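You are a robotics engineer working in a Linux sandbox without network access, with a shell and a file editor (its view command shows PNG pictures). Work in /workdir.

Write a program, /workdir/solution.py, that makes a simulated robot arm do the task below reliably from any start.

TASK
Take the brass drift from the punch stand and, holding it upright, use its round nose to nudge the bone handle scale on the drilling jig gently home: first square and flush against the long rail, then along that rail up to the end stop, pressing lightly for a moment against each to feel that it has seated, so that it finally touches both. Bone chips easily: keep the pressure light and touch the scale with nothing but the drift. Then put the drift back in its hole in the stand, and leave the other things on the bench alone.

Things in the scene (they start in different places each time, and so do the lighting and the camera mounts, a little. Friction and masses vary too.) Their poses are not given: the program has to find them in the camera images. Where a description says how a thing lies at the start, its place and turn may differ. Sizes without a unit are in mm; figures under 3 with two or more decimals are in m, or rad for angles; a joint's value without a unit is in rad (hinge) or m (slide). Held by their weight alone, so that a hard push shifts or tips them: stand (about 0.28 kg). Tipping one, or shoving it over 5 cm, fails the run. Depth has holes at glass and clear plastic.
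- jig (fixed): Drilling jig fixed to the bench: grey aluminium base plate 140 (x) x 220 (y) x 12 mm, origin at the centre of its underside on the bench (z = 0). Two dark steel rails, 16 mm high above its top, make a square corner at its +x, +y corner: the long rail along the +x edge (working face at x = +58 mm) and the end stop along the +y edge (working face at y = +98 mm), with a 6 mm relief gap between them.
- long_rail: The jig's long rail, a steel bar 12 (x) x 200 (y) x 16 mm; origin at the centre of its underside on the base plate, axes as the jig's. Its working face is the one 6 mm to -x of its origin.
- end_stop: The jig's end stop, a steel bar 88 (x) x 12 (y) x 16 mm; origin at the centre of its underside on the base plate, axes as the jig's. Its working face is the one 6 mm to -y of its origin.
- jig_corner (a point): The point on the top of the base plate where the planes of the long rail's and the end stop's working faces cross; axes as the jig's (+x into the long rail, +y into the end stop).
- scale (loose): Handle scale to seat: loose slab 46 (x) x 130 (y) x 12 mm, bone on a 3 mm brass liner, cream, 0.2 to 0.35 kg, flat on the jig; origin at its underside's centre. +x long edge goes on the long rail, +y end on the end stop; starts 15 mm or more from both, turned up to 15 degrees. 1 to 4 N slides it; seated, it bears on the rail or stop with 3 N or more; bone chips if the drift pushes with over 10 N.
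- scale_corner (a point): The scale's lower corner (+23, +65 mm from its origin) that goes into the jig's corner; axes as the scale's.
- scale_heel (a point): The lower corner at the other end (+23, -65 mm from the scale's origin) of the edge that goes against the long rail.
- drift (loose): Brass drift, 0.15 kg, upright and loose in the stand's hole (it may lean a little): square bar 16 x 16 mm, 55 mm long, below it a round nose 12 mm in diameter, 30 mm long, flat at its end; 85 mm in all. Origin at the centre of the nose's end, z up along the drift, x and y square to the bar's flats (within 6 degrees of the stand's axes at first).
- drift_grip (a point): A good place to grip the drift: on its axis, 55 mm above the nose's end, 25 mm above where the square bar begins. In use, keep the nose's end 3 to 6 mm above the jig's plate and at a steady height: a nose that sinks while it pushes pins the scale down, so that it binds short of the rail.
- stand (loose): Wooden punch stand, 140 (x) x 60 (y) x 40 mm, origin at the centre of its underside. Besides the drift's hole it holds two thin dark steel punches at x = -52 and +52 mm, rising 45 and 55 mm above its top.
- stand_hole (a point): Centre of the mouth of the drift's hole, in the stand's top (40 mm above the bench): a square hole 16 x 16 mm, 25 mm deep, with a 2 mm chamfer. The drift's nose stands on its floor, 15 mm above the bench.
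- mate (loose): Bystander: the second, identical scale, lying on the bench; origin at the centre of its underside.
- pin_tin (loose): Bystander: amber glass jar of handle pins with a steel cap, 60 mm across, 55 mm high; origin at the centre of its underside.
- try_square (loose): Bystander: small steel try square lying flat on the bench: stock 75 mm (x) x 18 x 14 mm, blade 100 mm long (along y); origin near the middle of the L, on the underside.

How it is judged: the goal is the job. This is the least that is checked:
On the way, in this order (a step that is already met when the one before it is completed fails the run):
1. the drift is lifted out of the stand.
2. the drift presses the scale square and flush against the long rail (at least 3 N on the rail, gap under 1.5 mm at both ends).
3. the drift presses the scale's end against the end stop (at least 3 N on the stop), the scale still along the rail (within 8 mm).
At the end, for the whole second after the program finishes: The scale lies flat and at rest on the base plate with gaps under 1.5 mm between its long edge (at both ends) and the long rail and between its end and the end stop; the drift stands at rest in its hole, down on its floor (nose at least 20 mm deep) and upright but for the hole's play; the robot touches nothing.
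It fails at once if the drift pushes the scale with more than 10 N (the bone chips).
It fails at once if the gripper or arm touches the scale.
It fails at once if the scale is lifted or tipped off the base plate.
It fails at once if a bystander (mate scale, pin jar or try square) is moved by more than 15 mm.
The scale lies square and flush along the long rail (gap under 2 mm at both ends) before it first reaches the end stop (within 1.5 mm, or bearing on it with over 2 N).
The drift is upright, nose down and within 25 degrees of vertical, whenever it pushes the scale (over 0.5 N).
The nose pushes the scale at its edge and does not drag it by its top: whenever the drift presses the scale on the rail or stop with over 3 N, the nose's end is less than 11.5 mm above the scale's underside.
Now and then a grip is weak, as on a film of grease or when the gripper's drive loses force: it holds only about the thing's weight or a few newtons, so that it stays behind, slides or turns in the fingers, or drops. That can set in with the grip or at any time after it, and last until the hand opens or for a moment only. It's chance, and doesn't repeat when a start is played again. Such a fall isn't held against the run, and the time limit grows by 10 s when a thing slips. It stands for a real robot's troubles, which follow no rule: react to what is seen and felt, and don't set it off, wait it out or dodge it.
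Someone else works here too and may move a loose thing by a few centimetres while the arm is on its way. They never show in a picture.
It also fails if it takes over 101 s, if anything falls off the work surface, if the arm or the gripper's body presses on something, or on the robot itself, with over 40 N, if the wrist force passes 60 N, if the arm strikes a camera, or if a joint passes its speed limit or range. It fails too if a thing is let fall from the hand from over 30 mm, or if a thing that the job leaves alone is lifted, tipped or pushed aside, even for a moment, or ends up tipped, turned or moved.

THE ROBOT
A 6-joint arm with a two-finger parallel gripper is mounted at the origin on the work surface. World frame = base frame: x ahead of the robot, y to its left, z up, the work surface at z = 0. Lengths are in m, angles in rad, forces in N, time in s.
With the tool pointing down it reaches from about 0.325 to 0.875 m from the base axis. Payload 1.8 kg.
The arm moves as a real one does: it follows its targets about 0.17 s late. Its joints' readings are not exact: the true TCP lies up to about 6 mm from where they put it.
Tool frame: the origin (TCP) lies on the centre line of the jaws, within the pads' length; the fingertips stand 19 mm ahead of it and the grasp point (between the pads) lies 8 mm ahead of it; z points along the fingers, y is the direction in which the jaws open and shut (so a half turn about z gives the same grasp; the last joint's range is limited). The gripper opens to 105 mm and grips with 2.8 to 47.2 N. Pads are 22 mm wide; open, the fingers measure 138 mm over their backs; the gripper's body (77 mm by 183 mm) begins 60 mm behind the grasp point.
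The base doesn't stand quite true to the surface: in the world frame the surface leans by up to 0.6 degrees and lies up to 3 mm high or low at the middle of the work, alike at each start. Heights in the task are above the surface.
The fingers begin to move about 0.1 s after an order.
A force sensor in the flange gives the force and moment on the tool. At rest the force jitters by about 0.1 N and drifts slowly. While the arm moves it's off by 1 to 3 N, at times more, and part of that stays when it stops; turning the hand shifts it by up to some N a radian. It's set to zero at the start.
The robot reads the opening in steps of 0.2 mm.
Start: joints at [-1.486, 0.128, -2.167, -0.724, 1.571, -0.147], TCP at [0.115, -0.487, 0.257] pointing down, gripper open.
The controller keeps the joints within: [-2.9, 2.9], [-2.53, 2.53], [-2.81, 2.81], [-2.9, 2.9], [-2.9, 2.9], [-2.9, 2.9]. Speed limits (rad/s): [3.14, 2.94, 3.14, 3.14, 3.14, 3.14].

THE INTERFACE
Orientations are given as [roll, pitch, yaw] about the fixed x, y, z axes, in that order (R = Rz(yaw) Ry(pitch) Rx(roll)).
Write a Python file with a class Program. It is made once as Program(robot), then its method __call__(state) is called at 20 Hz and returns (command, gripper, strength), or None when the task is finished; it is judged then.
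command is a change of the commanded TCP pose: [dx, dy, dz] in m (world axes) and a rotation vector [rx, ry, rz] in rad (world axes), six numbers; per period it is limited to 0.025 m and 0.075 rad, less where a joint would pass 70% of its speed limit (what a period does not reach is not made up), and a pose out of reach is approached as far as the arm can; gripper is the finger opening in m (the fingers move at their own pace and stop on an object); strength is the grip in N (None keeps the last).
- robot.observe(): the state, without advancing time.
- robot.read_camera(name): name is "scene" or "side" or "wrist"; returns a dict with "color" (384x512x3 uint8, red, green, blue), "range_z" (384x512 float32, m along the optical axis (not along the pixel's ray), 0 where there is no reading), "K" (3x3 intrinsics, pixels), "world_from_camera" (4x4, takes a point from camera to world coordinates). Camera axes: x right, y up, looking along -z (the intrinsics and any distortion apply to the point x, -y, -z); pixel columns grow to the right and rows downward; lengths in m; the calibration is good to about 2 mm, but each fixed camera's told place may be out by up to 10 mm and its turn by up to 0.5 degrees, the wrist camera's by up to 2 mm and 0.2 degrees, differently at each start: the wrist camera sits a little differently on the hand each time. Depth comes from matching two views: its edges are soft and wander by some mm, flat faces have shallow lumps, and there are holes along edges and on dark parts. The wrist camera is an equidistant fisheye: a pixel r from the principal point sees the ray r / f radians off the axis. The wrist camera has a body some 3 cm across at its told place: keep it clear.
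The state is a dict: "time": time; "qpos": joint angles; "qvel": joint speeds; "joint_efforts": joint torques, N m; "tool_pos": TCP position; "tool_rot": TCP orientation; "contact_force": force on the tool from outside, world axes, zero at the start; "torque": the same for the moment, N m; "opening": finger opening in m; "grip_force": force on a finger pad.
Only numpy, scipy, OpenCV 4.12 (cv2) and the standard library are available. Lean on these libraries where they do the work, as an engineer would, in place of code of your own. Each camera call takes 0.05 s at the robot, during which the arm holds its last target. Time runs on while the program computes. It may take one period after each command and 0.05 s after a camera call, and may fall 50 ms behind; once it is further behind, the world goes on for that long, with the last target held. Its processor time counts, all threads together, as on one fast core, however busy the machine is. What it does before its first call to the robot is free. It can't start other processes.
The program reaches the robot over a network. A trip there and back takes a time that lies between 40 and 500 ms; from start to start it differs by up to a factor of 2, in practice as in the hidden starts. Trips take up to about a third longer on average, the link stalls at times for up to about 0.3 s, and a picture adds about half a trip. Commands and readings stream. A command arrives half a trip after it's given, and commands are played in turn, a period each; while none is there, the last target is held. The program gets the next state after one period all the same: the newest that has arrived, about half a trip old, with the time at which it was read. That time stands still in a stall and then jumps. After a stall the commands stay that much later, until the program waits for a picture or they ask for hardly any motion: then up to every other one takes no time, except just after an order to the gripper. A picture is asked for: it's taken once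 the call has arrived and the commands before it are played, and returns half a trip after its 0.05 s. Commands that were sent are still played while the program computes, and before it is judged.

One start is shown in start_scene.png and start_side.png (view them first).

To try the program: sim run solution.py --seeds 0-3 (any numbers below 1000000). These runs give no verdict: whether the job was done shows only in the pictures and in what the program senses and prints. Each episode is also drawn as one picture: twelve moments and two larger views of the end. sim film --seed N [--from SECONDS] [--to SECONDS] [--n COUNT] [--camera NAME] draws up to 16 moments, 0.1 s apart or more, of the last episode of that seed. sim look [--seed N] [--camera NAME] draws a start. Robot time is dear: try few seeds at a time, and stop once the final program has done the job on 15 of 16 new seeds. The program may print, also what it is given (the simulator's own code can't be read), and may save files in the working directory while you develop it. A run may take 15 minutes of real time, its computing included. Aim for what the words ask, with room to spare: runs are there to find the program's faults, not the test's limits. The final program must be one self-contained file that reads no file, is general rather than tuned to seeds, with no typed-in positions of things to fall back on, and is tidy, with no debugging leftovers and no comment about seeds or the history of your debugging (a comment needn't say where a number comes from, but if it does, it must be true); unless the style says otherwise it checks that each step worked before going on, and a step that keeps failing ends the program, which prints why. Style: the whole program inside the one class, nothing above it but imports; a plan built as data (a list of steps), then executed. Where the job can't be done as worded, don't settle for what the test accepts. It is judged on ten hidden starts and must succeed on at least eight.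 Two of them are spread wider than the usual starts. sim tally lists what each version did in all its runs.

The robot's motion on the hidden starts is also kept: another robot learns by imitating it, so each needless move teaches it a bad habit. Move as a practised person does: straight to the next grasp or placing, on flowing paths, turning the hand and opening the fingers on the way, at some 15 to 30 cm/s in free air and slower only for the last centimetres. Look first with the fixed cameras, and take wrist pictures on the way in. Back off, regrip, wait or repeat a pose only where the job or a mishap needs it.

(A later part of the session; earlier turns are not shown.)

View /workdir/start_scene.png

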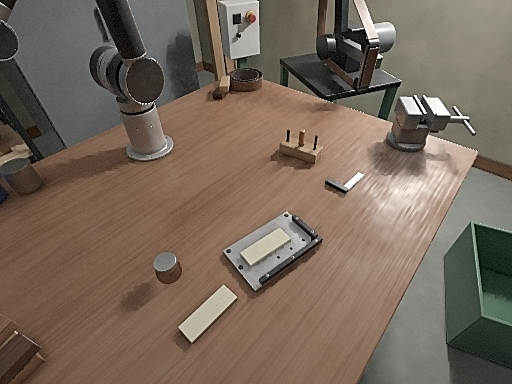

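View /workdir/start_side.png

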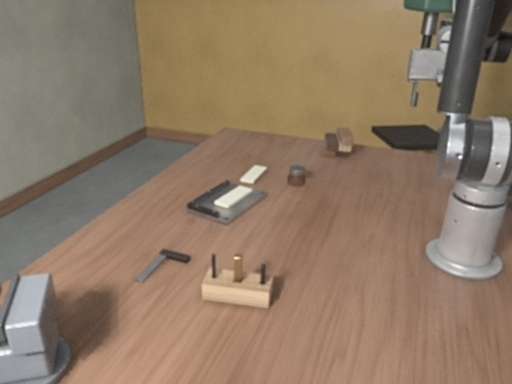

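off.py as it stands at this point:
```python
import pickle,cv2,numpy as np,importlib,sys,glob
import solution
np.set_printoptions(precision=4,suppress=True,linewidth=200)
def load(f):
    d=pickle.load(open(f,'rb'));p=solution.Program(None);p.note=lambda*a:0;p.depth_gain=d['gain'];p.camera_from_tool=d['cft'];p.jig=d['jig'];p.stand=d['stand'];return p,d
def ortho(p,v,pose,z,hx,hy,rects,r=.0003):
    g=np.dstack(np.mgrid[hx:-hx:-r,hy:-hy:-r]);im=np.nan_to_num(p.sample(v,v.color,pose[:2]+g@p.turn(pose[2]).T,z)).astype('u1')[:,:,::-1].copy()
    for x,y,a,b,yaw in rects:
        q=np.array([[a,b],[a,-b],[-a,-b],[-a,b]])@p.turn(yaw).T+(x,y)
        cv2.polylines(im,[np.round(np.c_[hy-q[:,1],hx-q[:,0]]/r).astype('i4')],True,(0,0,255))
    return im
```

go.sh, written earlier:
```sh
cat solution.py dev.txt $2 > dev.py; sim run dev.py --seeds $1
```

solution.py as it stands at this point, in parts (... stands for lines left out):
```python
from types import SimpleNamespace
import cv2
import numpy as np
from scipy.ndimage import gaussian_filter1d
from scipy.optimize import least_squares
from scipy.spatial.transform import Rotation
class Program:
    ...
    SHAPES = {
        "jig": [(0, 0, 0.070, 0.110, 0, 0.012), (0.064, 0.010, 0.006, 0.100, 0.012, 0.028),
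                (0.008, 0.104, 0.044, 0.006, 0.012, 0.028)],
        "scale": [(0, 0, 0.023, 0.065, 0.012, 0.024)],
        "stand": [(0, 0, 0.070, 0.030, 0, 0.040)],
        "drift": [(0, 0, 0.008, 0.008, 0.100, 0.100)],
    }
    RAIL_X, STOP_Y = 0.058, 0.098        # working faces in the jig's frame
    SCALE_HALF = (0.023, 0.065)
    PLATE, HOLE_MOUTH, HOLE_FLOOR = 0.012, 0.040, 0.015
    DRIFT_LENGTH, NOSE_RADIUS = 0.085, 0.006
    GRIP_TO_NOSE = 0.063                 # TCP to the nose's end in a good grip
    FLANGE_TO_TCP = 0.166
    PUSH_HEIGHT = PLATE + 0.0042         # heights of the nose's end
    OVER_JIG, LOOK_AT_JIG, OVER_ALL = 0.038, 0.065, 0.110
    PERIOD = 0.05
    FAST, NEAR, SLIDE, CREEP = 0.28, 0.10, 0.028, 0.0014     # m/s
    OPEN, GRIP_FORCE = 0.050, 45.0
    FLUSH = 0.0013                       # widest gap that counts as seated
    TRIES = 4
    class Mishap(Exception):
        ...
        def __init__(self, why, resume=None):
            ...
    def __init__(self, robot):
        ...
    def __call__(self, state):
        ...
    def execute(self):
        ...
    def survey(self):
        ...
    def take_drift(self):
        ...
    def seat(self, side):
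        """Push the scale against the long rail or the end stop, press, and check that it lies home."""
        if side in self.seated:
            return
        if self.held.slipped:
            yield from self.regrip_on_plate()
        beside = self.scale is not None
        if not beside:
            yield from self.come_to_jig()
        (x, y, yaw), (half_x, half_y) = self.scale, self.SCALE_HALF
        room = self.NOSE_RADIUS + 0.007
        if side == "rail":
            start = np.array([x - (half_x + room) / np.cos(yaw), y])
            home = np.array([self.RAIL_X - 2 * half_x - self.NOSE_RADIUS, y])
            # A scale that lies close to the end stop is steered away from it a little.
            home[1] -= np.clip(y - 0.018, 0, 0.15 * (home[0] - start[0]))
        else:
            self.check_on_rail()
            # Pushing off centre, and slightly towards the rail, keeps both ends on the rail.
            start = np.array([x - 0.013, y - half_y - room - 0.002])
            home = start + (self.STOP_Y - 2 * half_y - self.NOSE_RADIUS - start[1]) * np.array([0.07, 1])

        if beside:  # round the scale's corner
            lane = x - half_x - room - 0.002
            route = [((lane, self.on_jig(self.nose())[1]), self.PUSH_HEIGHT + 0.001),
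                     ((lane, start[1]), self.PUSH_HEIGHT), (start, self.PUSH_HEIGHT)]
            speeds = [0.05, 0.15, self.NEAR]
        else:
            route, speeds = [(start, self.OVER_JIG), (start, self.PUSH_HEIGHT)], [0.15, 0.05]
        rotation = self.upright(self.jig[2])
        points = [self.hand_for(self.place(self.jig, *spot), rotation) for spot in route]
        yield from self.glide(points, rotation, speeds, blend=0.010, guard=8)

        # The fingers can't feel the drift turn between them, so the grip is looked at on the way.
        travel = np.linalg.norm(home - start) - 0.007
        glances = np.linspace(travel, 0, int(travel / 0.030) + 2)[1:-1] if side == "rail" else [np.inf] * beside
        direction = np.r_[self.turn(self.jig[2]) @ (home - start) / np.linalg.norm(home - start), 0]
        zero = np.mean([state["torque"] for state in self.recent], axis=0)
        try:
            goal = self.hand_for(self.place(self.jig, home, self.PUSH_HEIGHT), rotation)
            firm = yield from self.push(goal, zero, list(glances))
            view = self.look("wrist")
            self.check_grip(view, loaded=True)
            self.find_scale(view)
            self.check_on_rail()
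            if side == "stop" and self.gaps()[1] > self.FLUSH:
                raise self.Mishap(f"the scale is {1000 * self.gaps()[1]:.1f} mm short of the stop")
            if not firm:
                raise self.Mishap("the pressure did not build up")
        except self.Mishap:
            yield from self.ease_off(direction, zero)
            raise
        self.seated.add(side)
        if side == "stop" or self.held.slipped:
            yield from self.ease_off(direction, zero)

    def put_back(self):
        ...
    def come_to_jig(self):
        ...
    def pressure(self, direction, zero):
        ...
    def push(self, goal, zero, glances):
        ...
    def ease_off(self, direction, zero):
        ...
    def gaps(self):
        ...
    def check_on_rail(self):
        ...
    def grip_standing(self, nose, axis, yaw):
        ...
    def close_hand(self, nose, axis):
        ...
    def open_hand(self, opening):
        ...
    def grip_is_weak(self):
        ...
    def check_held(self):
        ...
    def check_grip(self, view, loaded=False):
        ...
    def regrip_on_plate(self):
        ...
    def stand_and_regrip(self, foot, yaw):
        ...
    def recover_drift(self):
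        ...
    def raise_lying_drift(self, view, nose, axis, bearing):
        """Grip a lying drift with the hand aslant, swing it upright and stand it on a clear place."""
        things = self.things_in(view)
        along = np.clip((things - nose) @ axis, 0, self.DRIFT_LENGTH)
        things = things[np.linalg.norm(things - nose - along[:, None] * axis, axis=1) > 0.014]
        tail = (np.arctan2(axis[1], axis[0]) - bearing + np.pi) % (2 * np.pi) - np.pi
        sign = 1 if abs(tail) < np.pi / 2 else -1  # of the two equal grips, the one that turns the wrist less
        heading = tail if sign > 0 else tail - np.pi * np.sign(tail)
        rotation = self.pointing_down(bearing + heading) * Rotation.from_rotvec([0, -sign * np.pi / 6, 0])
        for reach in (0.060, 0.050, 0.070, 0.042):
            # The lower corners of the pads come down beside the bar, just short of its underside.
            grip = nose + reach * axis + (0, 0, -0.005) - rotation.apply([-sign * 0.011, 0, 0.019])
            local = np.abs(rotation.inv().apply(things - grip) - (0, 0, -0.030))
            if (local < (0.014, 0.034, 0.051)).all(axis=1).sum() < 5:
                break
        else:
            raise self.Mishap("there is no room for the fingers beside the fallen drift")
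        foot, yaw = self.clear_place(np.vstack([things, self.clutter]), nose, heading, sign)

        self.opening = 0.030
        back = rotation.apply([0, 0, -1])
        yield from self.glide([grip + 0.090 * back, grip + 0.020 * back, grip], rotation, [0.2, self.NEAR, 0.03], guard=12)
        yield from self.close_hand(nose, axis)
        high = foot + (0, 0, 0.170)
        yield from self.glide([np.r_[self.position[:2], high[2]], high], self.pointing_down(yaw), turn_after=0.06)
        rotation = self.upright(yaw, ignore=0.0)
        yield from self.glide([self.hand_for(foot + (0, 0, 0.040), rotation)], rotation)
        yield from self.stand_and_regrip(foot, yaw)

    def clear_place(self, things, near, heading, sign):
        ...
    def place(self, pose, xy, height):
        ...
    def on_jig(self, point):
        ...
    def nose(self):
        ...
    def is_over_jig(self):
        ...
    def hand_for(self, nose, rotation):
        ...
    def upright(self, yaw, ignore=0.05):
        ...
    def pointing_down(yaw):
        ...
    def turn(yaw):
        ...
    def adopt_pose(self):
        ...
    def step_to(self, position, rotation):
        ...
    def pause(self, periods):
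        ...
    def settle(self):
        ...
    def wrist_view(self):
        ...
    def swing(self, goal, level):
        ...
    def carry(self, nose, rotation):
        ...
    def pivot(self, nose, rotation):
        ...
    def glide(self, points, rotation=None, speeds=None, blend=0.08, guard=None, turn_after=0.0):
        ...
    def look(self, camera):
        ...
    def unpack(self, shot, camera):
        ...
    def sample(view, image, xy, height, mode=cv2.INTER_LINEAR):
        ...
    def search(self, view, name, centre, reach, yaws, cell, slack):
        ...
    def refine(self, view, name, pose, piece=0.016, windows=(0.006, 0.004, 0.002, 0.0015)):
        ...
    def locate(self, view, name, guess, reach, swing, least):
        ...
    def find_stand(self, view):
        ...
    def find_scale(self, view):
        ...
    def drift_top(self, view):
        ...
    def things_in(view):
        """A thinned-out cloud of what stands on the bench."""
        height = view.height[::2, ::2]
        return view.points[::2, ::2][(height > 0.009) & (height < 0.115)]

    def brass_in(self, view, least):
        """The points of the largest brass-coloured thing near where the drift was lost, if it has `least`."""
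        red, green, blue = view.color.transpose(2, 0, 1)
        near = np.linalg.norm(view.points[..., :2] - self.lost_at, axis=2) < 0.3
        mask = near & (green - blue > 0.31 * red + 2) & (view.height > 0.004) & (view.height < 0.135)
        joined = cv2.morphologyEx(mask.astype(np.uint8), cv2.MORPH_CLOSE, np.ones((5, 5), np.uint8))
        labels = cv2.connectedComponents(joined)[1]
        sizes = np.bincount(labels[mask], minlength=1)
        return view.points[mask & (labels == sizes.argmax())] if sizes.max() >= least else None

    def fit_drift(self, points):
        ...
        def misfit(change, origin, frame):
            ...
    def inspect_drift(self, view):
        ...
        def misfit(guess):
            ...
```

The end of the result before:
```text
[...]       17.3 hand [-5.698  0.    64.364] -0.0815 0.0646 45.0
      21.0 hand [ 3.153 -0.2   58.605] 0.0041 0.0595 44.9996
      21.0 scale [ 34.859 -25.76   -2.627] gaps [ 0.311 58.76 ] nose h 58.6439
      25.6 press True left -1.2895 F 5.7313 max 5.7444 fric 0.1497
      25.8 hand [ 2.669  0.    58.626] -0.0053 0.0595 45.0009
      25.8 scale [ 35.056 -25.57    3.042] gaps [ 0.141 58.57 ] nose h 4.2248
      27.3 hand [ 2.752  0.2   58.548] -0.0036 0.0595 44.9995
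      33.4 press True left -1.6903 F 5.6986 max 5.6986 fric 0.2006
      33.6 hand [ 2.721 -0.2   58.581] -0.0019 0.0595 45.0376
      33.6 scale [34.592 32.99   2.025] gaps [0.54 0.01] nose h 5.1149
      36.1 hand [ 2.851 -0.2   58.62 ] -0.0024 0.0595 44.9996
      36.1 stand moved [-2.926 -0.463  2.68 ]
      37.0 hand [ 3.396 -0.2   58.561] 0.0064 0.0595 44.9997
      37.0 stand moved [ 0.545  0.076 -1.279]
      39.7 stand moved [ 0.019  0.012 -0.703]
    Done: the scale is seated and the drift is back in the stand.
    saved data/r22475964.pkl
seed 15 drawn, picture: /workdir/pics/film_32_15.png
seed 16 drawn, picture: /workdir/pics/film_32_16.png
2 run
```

```bash
cd /workdir; python3 - <<'E'
s=open('solution.py').read()
s=s.replace('''                raise self.Mishap("the pressure did not build up")''','''                self.held.slipped = True
                raise self.Mishap("the pressure did not build up")''')
open('solution.py','w').write(s)
E
cp grease.txt tilt.txt; cat >> tilt.txt <<'E'
    def push(s,goal,zero,g):
        if s.mode=='on':
            d=(goal-s.position)/np.linalg.norm(goal-s.position); goal=goal+d*.017
        return (yield from super().push(goal,zero,g))
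E
cat > drop.txt <<'E'
    V=1
_Q=Program
class Program(_Q):
    n=0;when=None
    def __call__(s,st):
        r=super().__call__(st)
        if r is None: return r
        if s.when is None and s.jig is not None: s.when=16+int(s.jig[0]*1e6//8e3+s.stand[1]*1e3)%4*4; s.note('drop at',s.when)
        if s.held is not None or s.n>=s.when: s.n+=1
        if s.when<=s.n<s.when+6: return r[0],.019,r[2]
        return r
E
sh go.sh 17 tilt.txt | grep -v 'stand moved'; sh go.sh 18-20 drop.txt | grep -v 'stand moved'
```

```text
seed 17: ran (47.11 s, 0.73 s of it while the program computed)
  peaks (forces smoothed over 0.04 s; joint_speed as a share of its limit): {'wrist_N': 6.45, 'joint_speed': 0.56}
  printed:
      6.1 hand [-2.959 -0.4   64.181] -0.0057 0.0648 44.9888
      6.1 scale [-12.169 -11.443  54.198] gaps [50.724 44.443] nose h 57.8743
      6.1 GREASE
      6.3 WEAK 2.8014
      9.0 hand [-4.419  0.    64.175] -0.0295 0.0648 45.0
      14.8 press False left -4.5131 F 0.528 max 0.6852 fric 0.354
      15.2 hand [-25.146  -0.4    60.7  ] -0.3803 0.0648 45.0
      15.2 scale [34.557 -9.369  1.373] gaps [ 0.532 42.369] nose h 8.2673
    15.5 s, seat on rail: the pressure did not build up
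      16.2 hand [-25.269  -0.4    60.551] -0.3799 0.0648 45.0
      16.2 scale [34.851 -9.384 -1.146] gaps [ 0.223 42.384] nose h 8.0907
      17.5 hand [-25.085  -0.2    60.587] -0.3785 0.0648 45.0
      21.2 hand [-1.211  0.    59.535] -0.0069 0.06 44.792
      21.2 scale [34.907 -9.426  2.493] gaps [ 0.255 42.426] nose h 58.4538
      23.8 hand [-1.298  0.    59.769] -0.0105 0.06 19.7182
      23.8 WEAK 22.656
    24.1 s, seat on rail: the drift has slipped in the fingers
      24.8 hand [-1.364  0.    59.792] -0.0117 0.06 19.718
      24.8 scale [35.001 -9.283  0.436] gaps [ 0.027 42.283] nose h 4.3245
      25.2 hand [-1.632  0.    59.829] -0.0147 0.06 19.7181
      28.8 hand [-0.432  0.    63.048] -0.0171 0.0633 44.9976
      28.8 scale [34.924 -9.48  -2.655] gaps [ 0.249 42.48 ] nose h 58.4252
      32.4 press True left 0.1704 F 5.5269 max 5.5415 fric -0.0132
      32.6 hand [-0.42 -0.2  62.96] -0.0155 0.0633 44.9975
      32.6 scale [34.813 -9.28   1.053] gaps [ 0.256 42.28 ] nose h 4.4583
      34.0 hand [-0.867 -0.2   62.98 ] -0.0213 0.0633 44.9975
      39.4 press True left -1.5226 F 5.5397 max 5.5397 fric 0.1814
      39.7 hand [ 0.635 -0.2   62.992] -0.0005 0.0633 45.0437
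      39.7 scale [34.606 32.989  5.715] gaps [0.766 0.011] nose h 5.2123
      42.4 hand [-0.561 -0.2   62.976] -0.0183 0.0633 44.9975
      43.3 hand [ 0.324 -0.2   63.071] -0.0052 0.0633 44.9975
    Done: the scale is seated and the drift is back in the stand.
    saved data/r22525370.pkl
seed 17 drawn, picture: /workdir/pics/film_33_17.png
1 run
seed 18: stopped at 12.42 s: the force at the wrist passed 60 N (12.42 s, 0.17 s of it while the program computed)
  peaks (forces smoothed over 0.04 s; joint_speed as a share of its limit): {'wrist_N': 62.14, 'joint_speed': 0.24}
  printed:
      0.4 drop at 28
      6.3 WEAK 0.0
    6.8 s, seat on rail: the drift has left the fingers
      10.3 fit 952 [ 0.462 -0.051  0.005] [0.592 0.806 0.013] [-0.006 -0.012  1.   ]
seed 19: ran (18.37 s, 0.24 s of it while the program computed)
  peaks (forces smoothed over 0.04 s; joint_speed as a share of its limit): {'wrist_N': 2.85, 'joint_speed': 0.2}
  printed:
      0.5 drop at 20
      5.9 WEAK 6.1046
    6.3 s, seat on rail: the drift has left the fingers
      9.7 fit 835 [ 0.571 -0.112  0.003] [-0.198  0.98   0.021] [-0.03  -0.027  0.999]
    9.7 s, take drift: there is no clear place to stand the drift up
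      12.1 fit 778 [ 0.571 -0.112  0.003] [-0.194  0.981  0.014] [-0.007 -0.016  1.   ]
    12.1 s, take drift: there is no clear place to stand the drift up
      14.4 fit 742 [ 0.571 -0.112  0.004] [-0.189  0.982  0.011] [ 0.011 -0.009  1.   ]
    14.4 s, take drift: there is no clear place to stand the drift up
      16.9 fit 755 [ 0.571 -0.112  0.003] [-0.203  0.979  0.017] [ 0.026 -0.012  1.   ]
    16.9 s, take drift: there is no clear place to stand the drift up
    Stopping: 'take drift' failed 4 times.
    saved data/r22542690.pkl
seed 20: ran (14.99 s, 0.13 s of it while the program computed)
  peaks (forces smoothed over 0.04 s; joint_speed as a share of its limit): {'wrist_N': 2.69, 'joint_speed': 0.2}
  printed:
      0.3 drop at 28
      7.8 WEAK 0.0
    8.1 s, seat on rail: the drift has left the fingers
    10.8 s, take drift: the wrist camera doesn't show the drift
    11.9 s, take drift: the wrist camera doesn't show the drift
    12.7 s, take drift: the wrist camera doesn't show the drift
    13.7 s, take drift: the wrist camera doesn't show the drift
    Stopping: 'take drift' failed 4 times.
    saved data/r22537187.pkl
seed 18 drawn, picture: /workdir/pics/film_36_18.png
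seed 19 drawn, picture: /workdir/pics/film_36_19.png
seed 20 drawn, picture: /workdir/pics/film_36_20.png
3 run
```

```bash
cd /workdir; sim film --seed 18 --from 10.4 --to 12.4 --n 8 --camera scene; python3 - <<'E'
from off import *
ims=[]
for f in('22542690','22537187'):
    p,d=load(f'data/r{f}.pkl')
    for n,t,c in d['shots'][3:5]:
        v=p.unpack(c,n);red,green,blue=v.color.transpose(2,0,1);m=(green-blue>.31*red+2)&(v.height>.004)&(v.height<.135)
        im=c['color'][:,:,::-1].copy();im2=im.copy();im2[(v.height>.009)&(v.height<.115)]=(255,0,0);im2[m]=(0,0,255);ims.append(np.vstack([im,im2]))
    v=p.unpack(d['shots'][1][2],'scene');im=d['shots'][1][2]['color'][:,:,::-1].copy();im[(v.height>.009)&(v.height<.115)]=(255,0,0);cv2.imwrite('pics/b.png',im)
cv2.imwrite('pics/a.png',np.hstack(ims))
E
```

View /workdir/pics/a.png

View /workdir/pics/film_36_18.png

```text
picture: /workdir/pics/part_0_18.png
```

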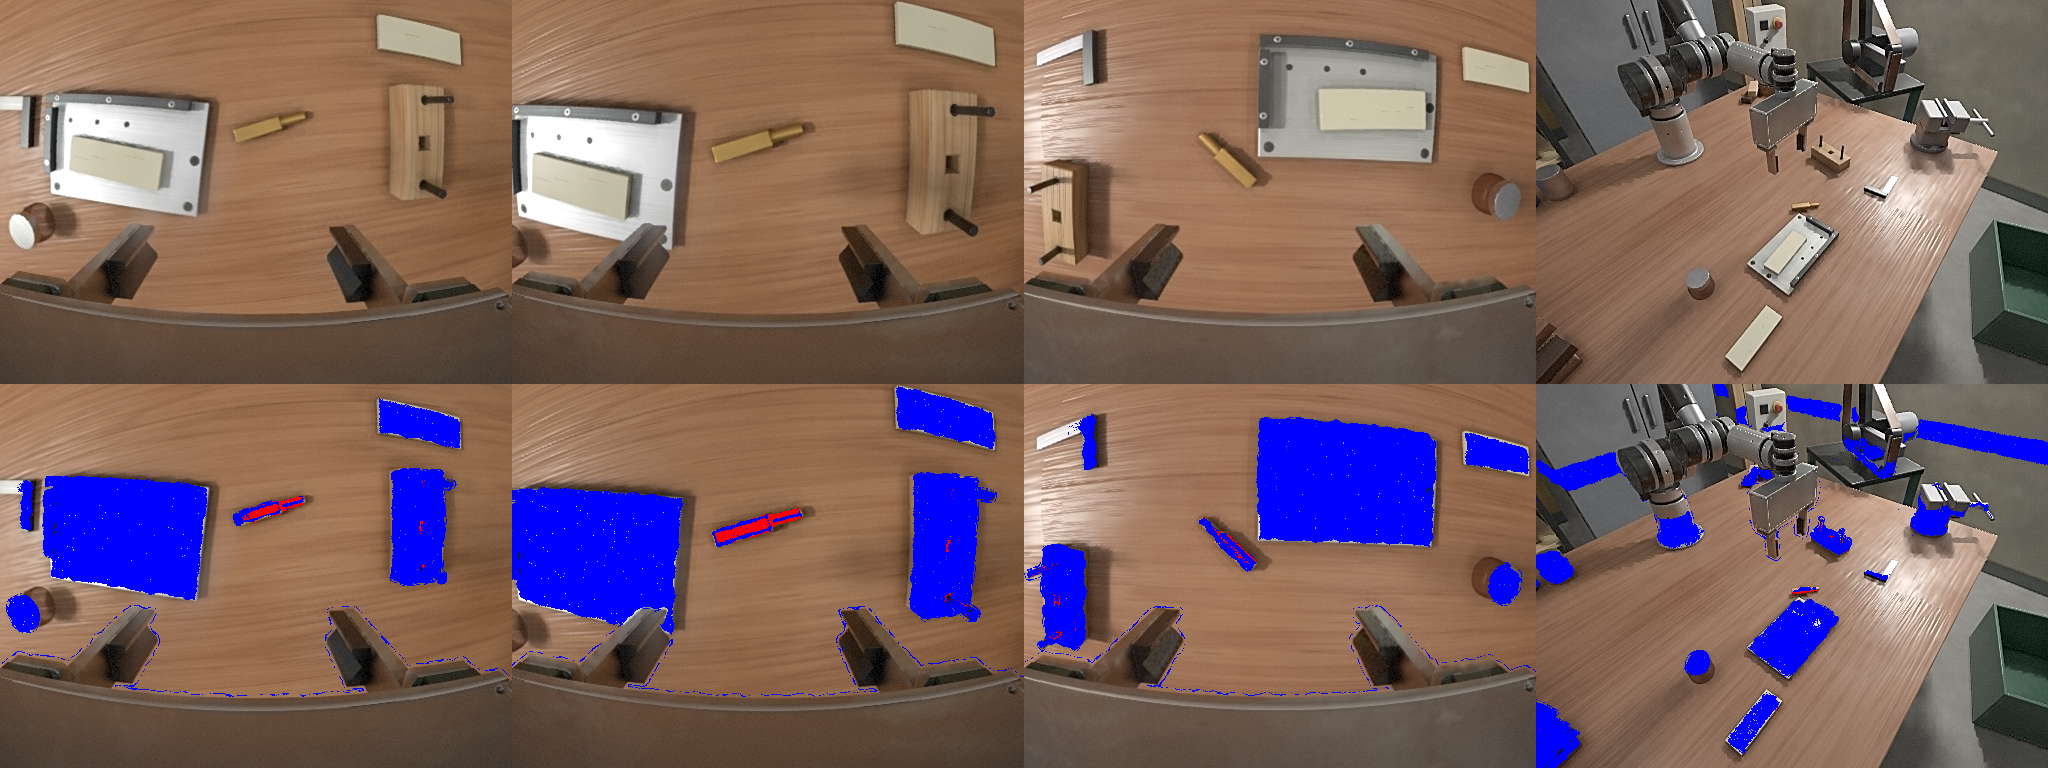

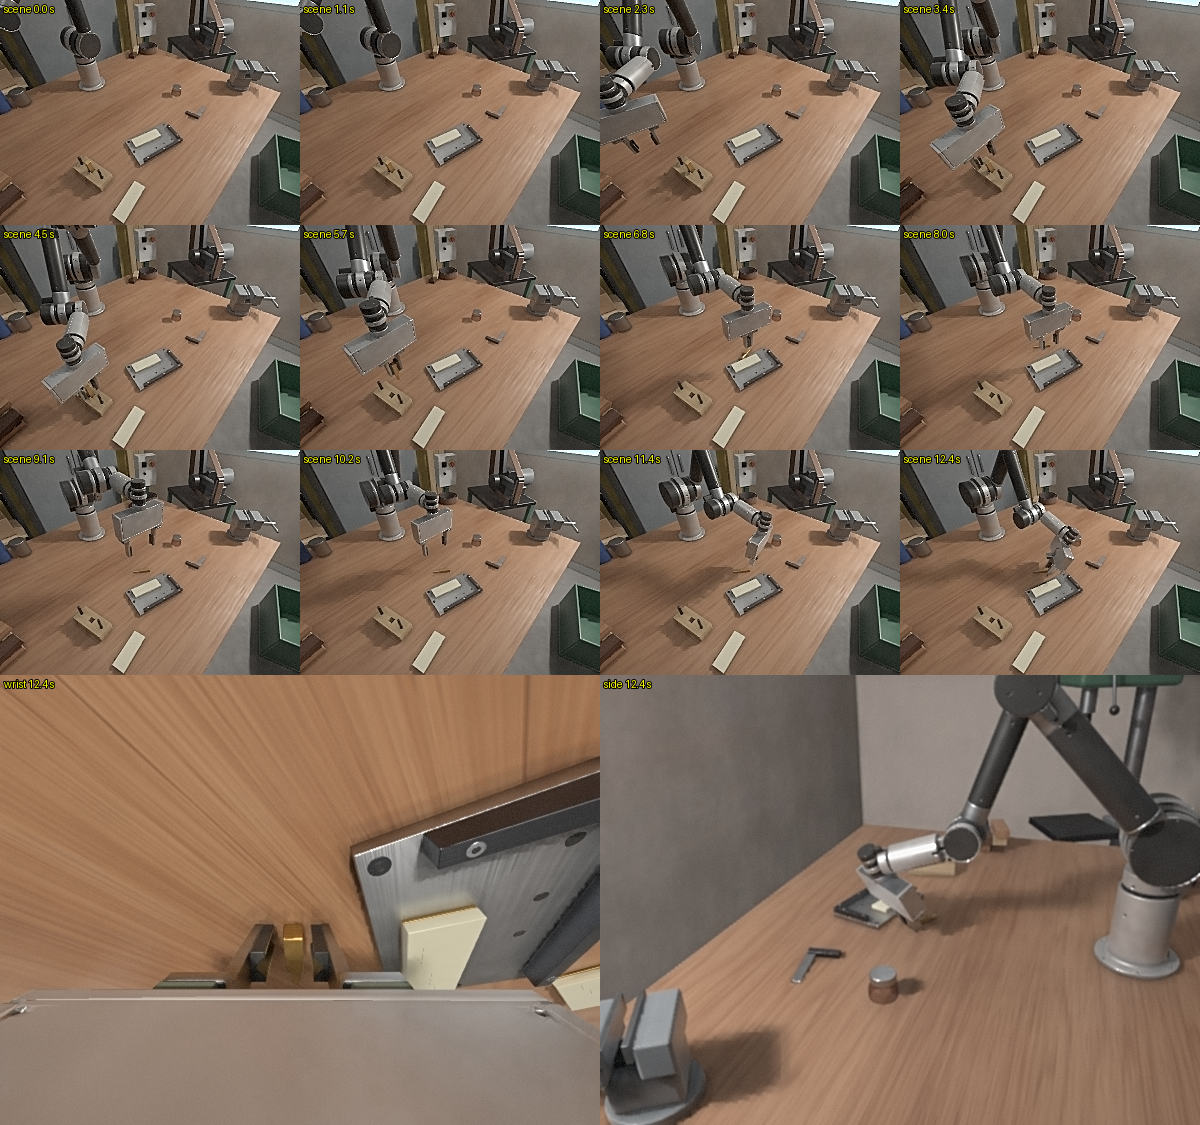

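```bash
cd /workdir; python3 - <<'E'
from off import *
for f,k,xy in(('22542690',3,(235,132,290,120)),('22537187',3,(226,180,190,145))):
    p,d=load(f'data/r{f}.pkl');v=p.unpack(d['shots'][k][2],'wrist');r,g,b=v.color.transpose(2,0,1);y=(g-b)/(r+1);z=(2*g-r-b)/(r+g+b+1)
    st=(abs((v.points[...,:2]-p.stand[:2])@p.turn(p.stand[2]))<(.07,.03)).all(2)&(abs(v.height-.04)<.003)
    dr=(abs(v.height-.016)<.001);dr[:, :170]=0;dr[:,310:]=0;dr[200:]=0
    if f=='22537187':dr[:,235:]=0
    else: dr[:,:225]=0
    for n,m in(('stand',st),('drift',dr),('scale',abs(v.height-.024)<.001),('bench',abs(v.height)<.001)): print(n,np.percentile(y[m],[5,50,95]),np.percentile(z[m],[5,50,95]),np.median(v.color[m],0))
E
```

```text
stand [0.1864 0.2014 0.2236] [0.     0.006  0.0108] [157. 128.  96.]
drift [0.2791 0.3225 0.3432] [0.0347 0.0559 0.0656] [168. 135.  81.]
scale [0.017  0.1139 0.176 ] [-0.0055  0.0302  0.0351] [200. 195. 172.]
bench [0.1381 0.2    0.2214] [-0.0394 -0.03   -0.0213] [154. 113.  82.]
stand [0.1311 0.1701 0.2373] [-0.0046  0.0036  0.0082] [196. 163. 129.]
drift [0.2632 0.3094 0.3234] [0.0179 0.0417 0.0469] [180. 141.  86.]
scale [0.0602 0.1304 0.1373] [-0.0129  0.0344  0.0364] [205. 198. 171.]
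bench [0.0947 0.1733 0.1957] [-0.0473 -0.0392 -0.0225] [157. 116.  88.]
```

```bash
cd /workdir; python3 - <<'E'
s=open('solution.py').read()
s=s.replace('''        mask = near & (green - blue > 0.31 * red + 2) & (view.height > 0.004) & (view.height < 0.135)
''','''        from_stand = np.abs((view.points[..., :2] - self.stand[:2]) @ self.turn(self.stand[2]))
        wood = (from_stand < (0.074, 0.034)).all(axis=2) & (view.height < 0.043)
        yellow = (green - blue > 0.22 * red + 2) & (2 * green > 1.01 * (red + blue))
        mask = near & yellow & ~wood & (view.height > 0.004) & (view.height < 0.135)
''')
s=s.replace('''        height = view.height[::2, ::2]
        return view.points[::2, ::2][(height > 0.009) & (height < 0.115)]
''','''        raised = ((view.height > 0.009) & (view.height < 0.115)).astype(np.uint8)
        solid = cv2.morphologyEx(raised, cv2.MORPH_OPEN, np.ones((3, 3), np.uint8))  # without the smear at edges
        return view.points[::2, ::2][solid[::2, ::2] > 0]
''')
s=s.replace("rotation.apply([-sign * 0.011, 0, 0.019])","rotation.apply([sign * 0.011, 0, 0.019])")
s=s.replace('''        yield from self.glide([grip + 0.090 * back, grip + 0.020 * back, grip], rotation, [0.2, self.NEAR, 0.03], guard=12)
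''','''        yield from self.glide([grip + 0.090 * back], rotation)
        yield from self.glide([grip + 0.020 * back, grip + 0.005 * back, grip], None, [self.NEAR, 0.03, 0.008], guard=12)
''')
open('solution.py','w').write(s)
E
sh go.sh 18-20 drop.txt | grep -v 'stand moved'
```

```text
seed 18: ran (46.43 s, 0.39 s of it while the program computed)
  peaks (forces smoothed over 0.04 s; joint_speed as a share of its limit): {'wrist_N': 20.6, 'joint_speed': 0.43}
  printed:
      0.4 drop at 28
      6.2 WEAK 0.0
    6.8 s, seat on rail: the drift has left the fingers
      10.2 fit 1490 [ 0.524 -0.06   0.005] [-0.512  0.859  0.004] [0.034 0.016 0.999]
      25.2 hand [-3.426  0.6   63.017] -0.0225 0.064 44.8026
      25.2 scale [-29.616 -21.52  -49.346] gaps [67.85 54.52] nose h 56.4813
      27.5 hand [-2.086  0.6   63.07 ] -0.0032 0.064 44.8026
      28.5 hand [-2.725  0.6   63.032] -0.0111 0.064 44.8025
      31.3 press True left 0.4359 F 5.4435 max 5.4451 fric 0.0955
      31.6 hand [-3.962  0.6   63.045] -0.0289 0.064 44.7977
      31.6 scale [ 34.381 -22.736  -0.729] gaps [ 0.667 55.736] nose h 4.3702
      33.2 hand [-3.04   0.6   63.025] -0.0162 0.064 44.8028
      38.6 press True left -0.9492 F 5.6172 max 5.6804 fric 0.2335
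      38.9 hand [-3.069  0.6   63.034] -0.0163 0.064 44.8205
      38.9 scale [34.546 33.126  3.196] gaps [ 0.662 -0.126] nose h 5.0496
      41.5 hand [-2.817  0.6   63.051] -0.0149 0.064 44.8028
      42.5 hand [-3.384  0.6   63.09 ] -0.0195 0.064 44.8026
    Done: the scale is seated and the drift is back in the stand.
    saved data/r22613509.pkl
seed 19: ran (45.56 s, 0.42 s of it while the program computed)
  peaks (forces smoothed over 0.04 s; joint_speed as a share of its limit): {'wrist_N': 23.26, 'joint_speed': 0.38}
  printed:
      0.5 drop at 20
      5.9 WEAK 0.0
    6.2 s, seat on rail: the drift has left the fingers
      9.8 fit 1422 [ 0.557 -0.112  0.004] [-0.075  0.997  0.011] [-0.032 -0.013  0.999]
      25.5 hand [-0.901 -0.8   62.601] 0.0017 0.0639 44.6749
      25.5 scale [-12.182   1.688 -81.512] gaps [52.551 31.312] nose h 58.2441
      27.8 hand [-0.551 -0.6   62.63 ] 0.0064 0.0639 44.6772
      31.4 press True left -0.5451 F 5.4919 max 5.4919 fric 0.3235
      31.6 hand [-1.494 -0.6   62.609] -0.0081 0.0639 44.6841
      31.6 scale [35.258 -1.207 -0.17 ] gaps [-0.247 34.207] nose h 4.6759
      33.1 hand [-0.586 -0.6   62.617] 0.0046 0.0639 44.6731
      37.6 press True left -0.9267 F 5.7812 max 5.7812 fric -0.1599
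      37.9 hand [-0.782 -0.8   62.547] 0.0037 0.0639 44.6622
      37.9 scale [35.118 32.623  2.127] gaps [0.02  0.377] nose h 4.8271
      40.8 hand [-0.437 -0.8   62.637] 0.0082 0.0639 44.673
      41.7 hand [-1.114 -0.6   62.685] -0.0035 0.0639 44.6732
    Done: the scale is seated and the drift is back in the stand.
    saved data/r22612951.pkl
seed 20: ran (19.47 s, 0.23 s of it while the program computed)
  peaks (forces smoothed over 0.04 s; joint_speed as a share of its limit): {'wrist_N': 2.67, 'joint_speed': 0.2}
  printed:
      0.3 drop at 28
      7.7 WEAK 0.0
    8.0 s, seat on rail: the drift has left the fingers
      11.5 fit 1287 [0.559 0.122 0.005] [-0.089 -0.996  0.001] [-0.016  0.002  1.   ]
    11.5 s, take drift: there is no clear place to stand the drift up
      13.7 fit 1269 [0.559 0.121 0.005] [-0.109 -0.994  0.002] [-0.008  0.003  1.   ]
    13.7 s, take drift: there is no clear place to stand the drift up
      15.8 fit 1258 [0.559 0.12  0.005] [-0.098 -0.995 -0.001] [-0.033  0.002  0.999]
    15.8 s, take drift: there is no clear place to stand the drift up
      18.1 fit 1277 [0.559 0.12  0.005] [-0.104 -0.995 -0.001] [-0.022  0.002  1.   ]
    18.1 s, take drift: there is no clear place to stand the drift up
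    Stopping: 'take drift' failed 4 times.
    saved data/r22592443.pkl
seed 18 drawn, picture: /workdir/pics/film_39_18.png
seed 19 drawn, picture: /workdir/pics/film_39_19.png
seed 20 drawn, picture: /workdir/pics/film_39_20.png
3 run
```

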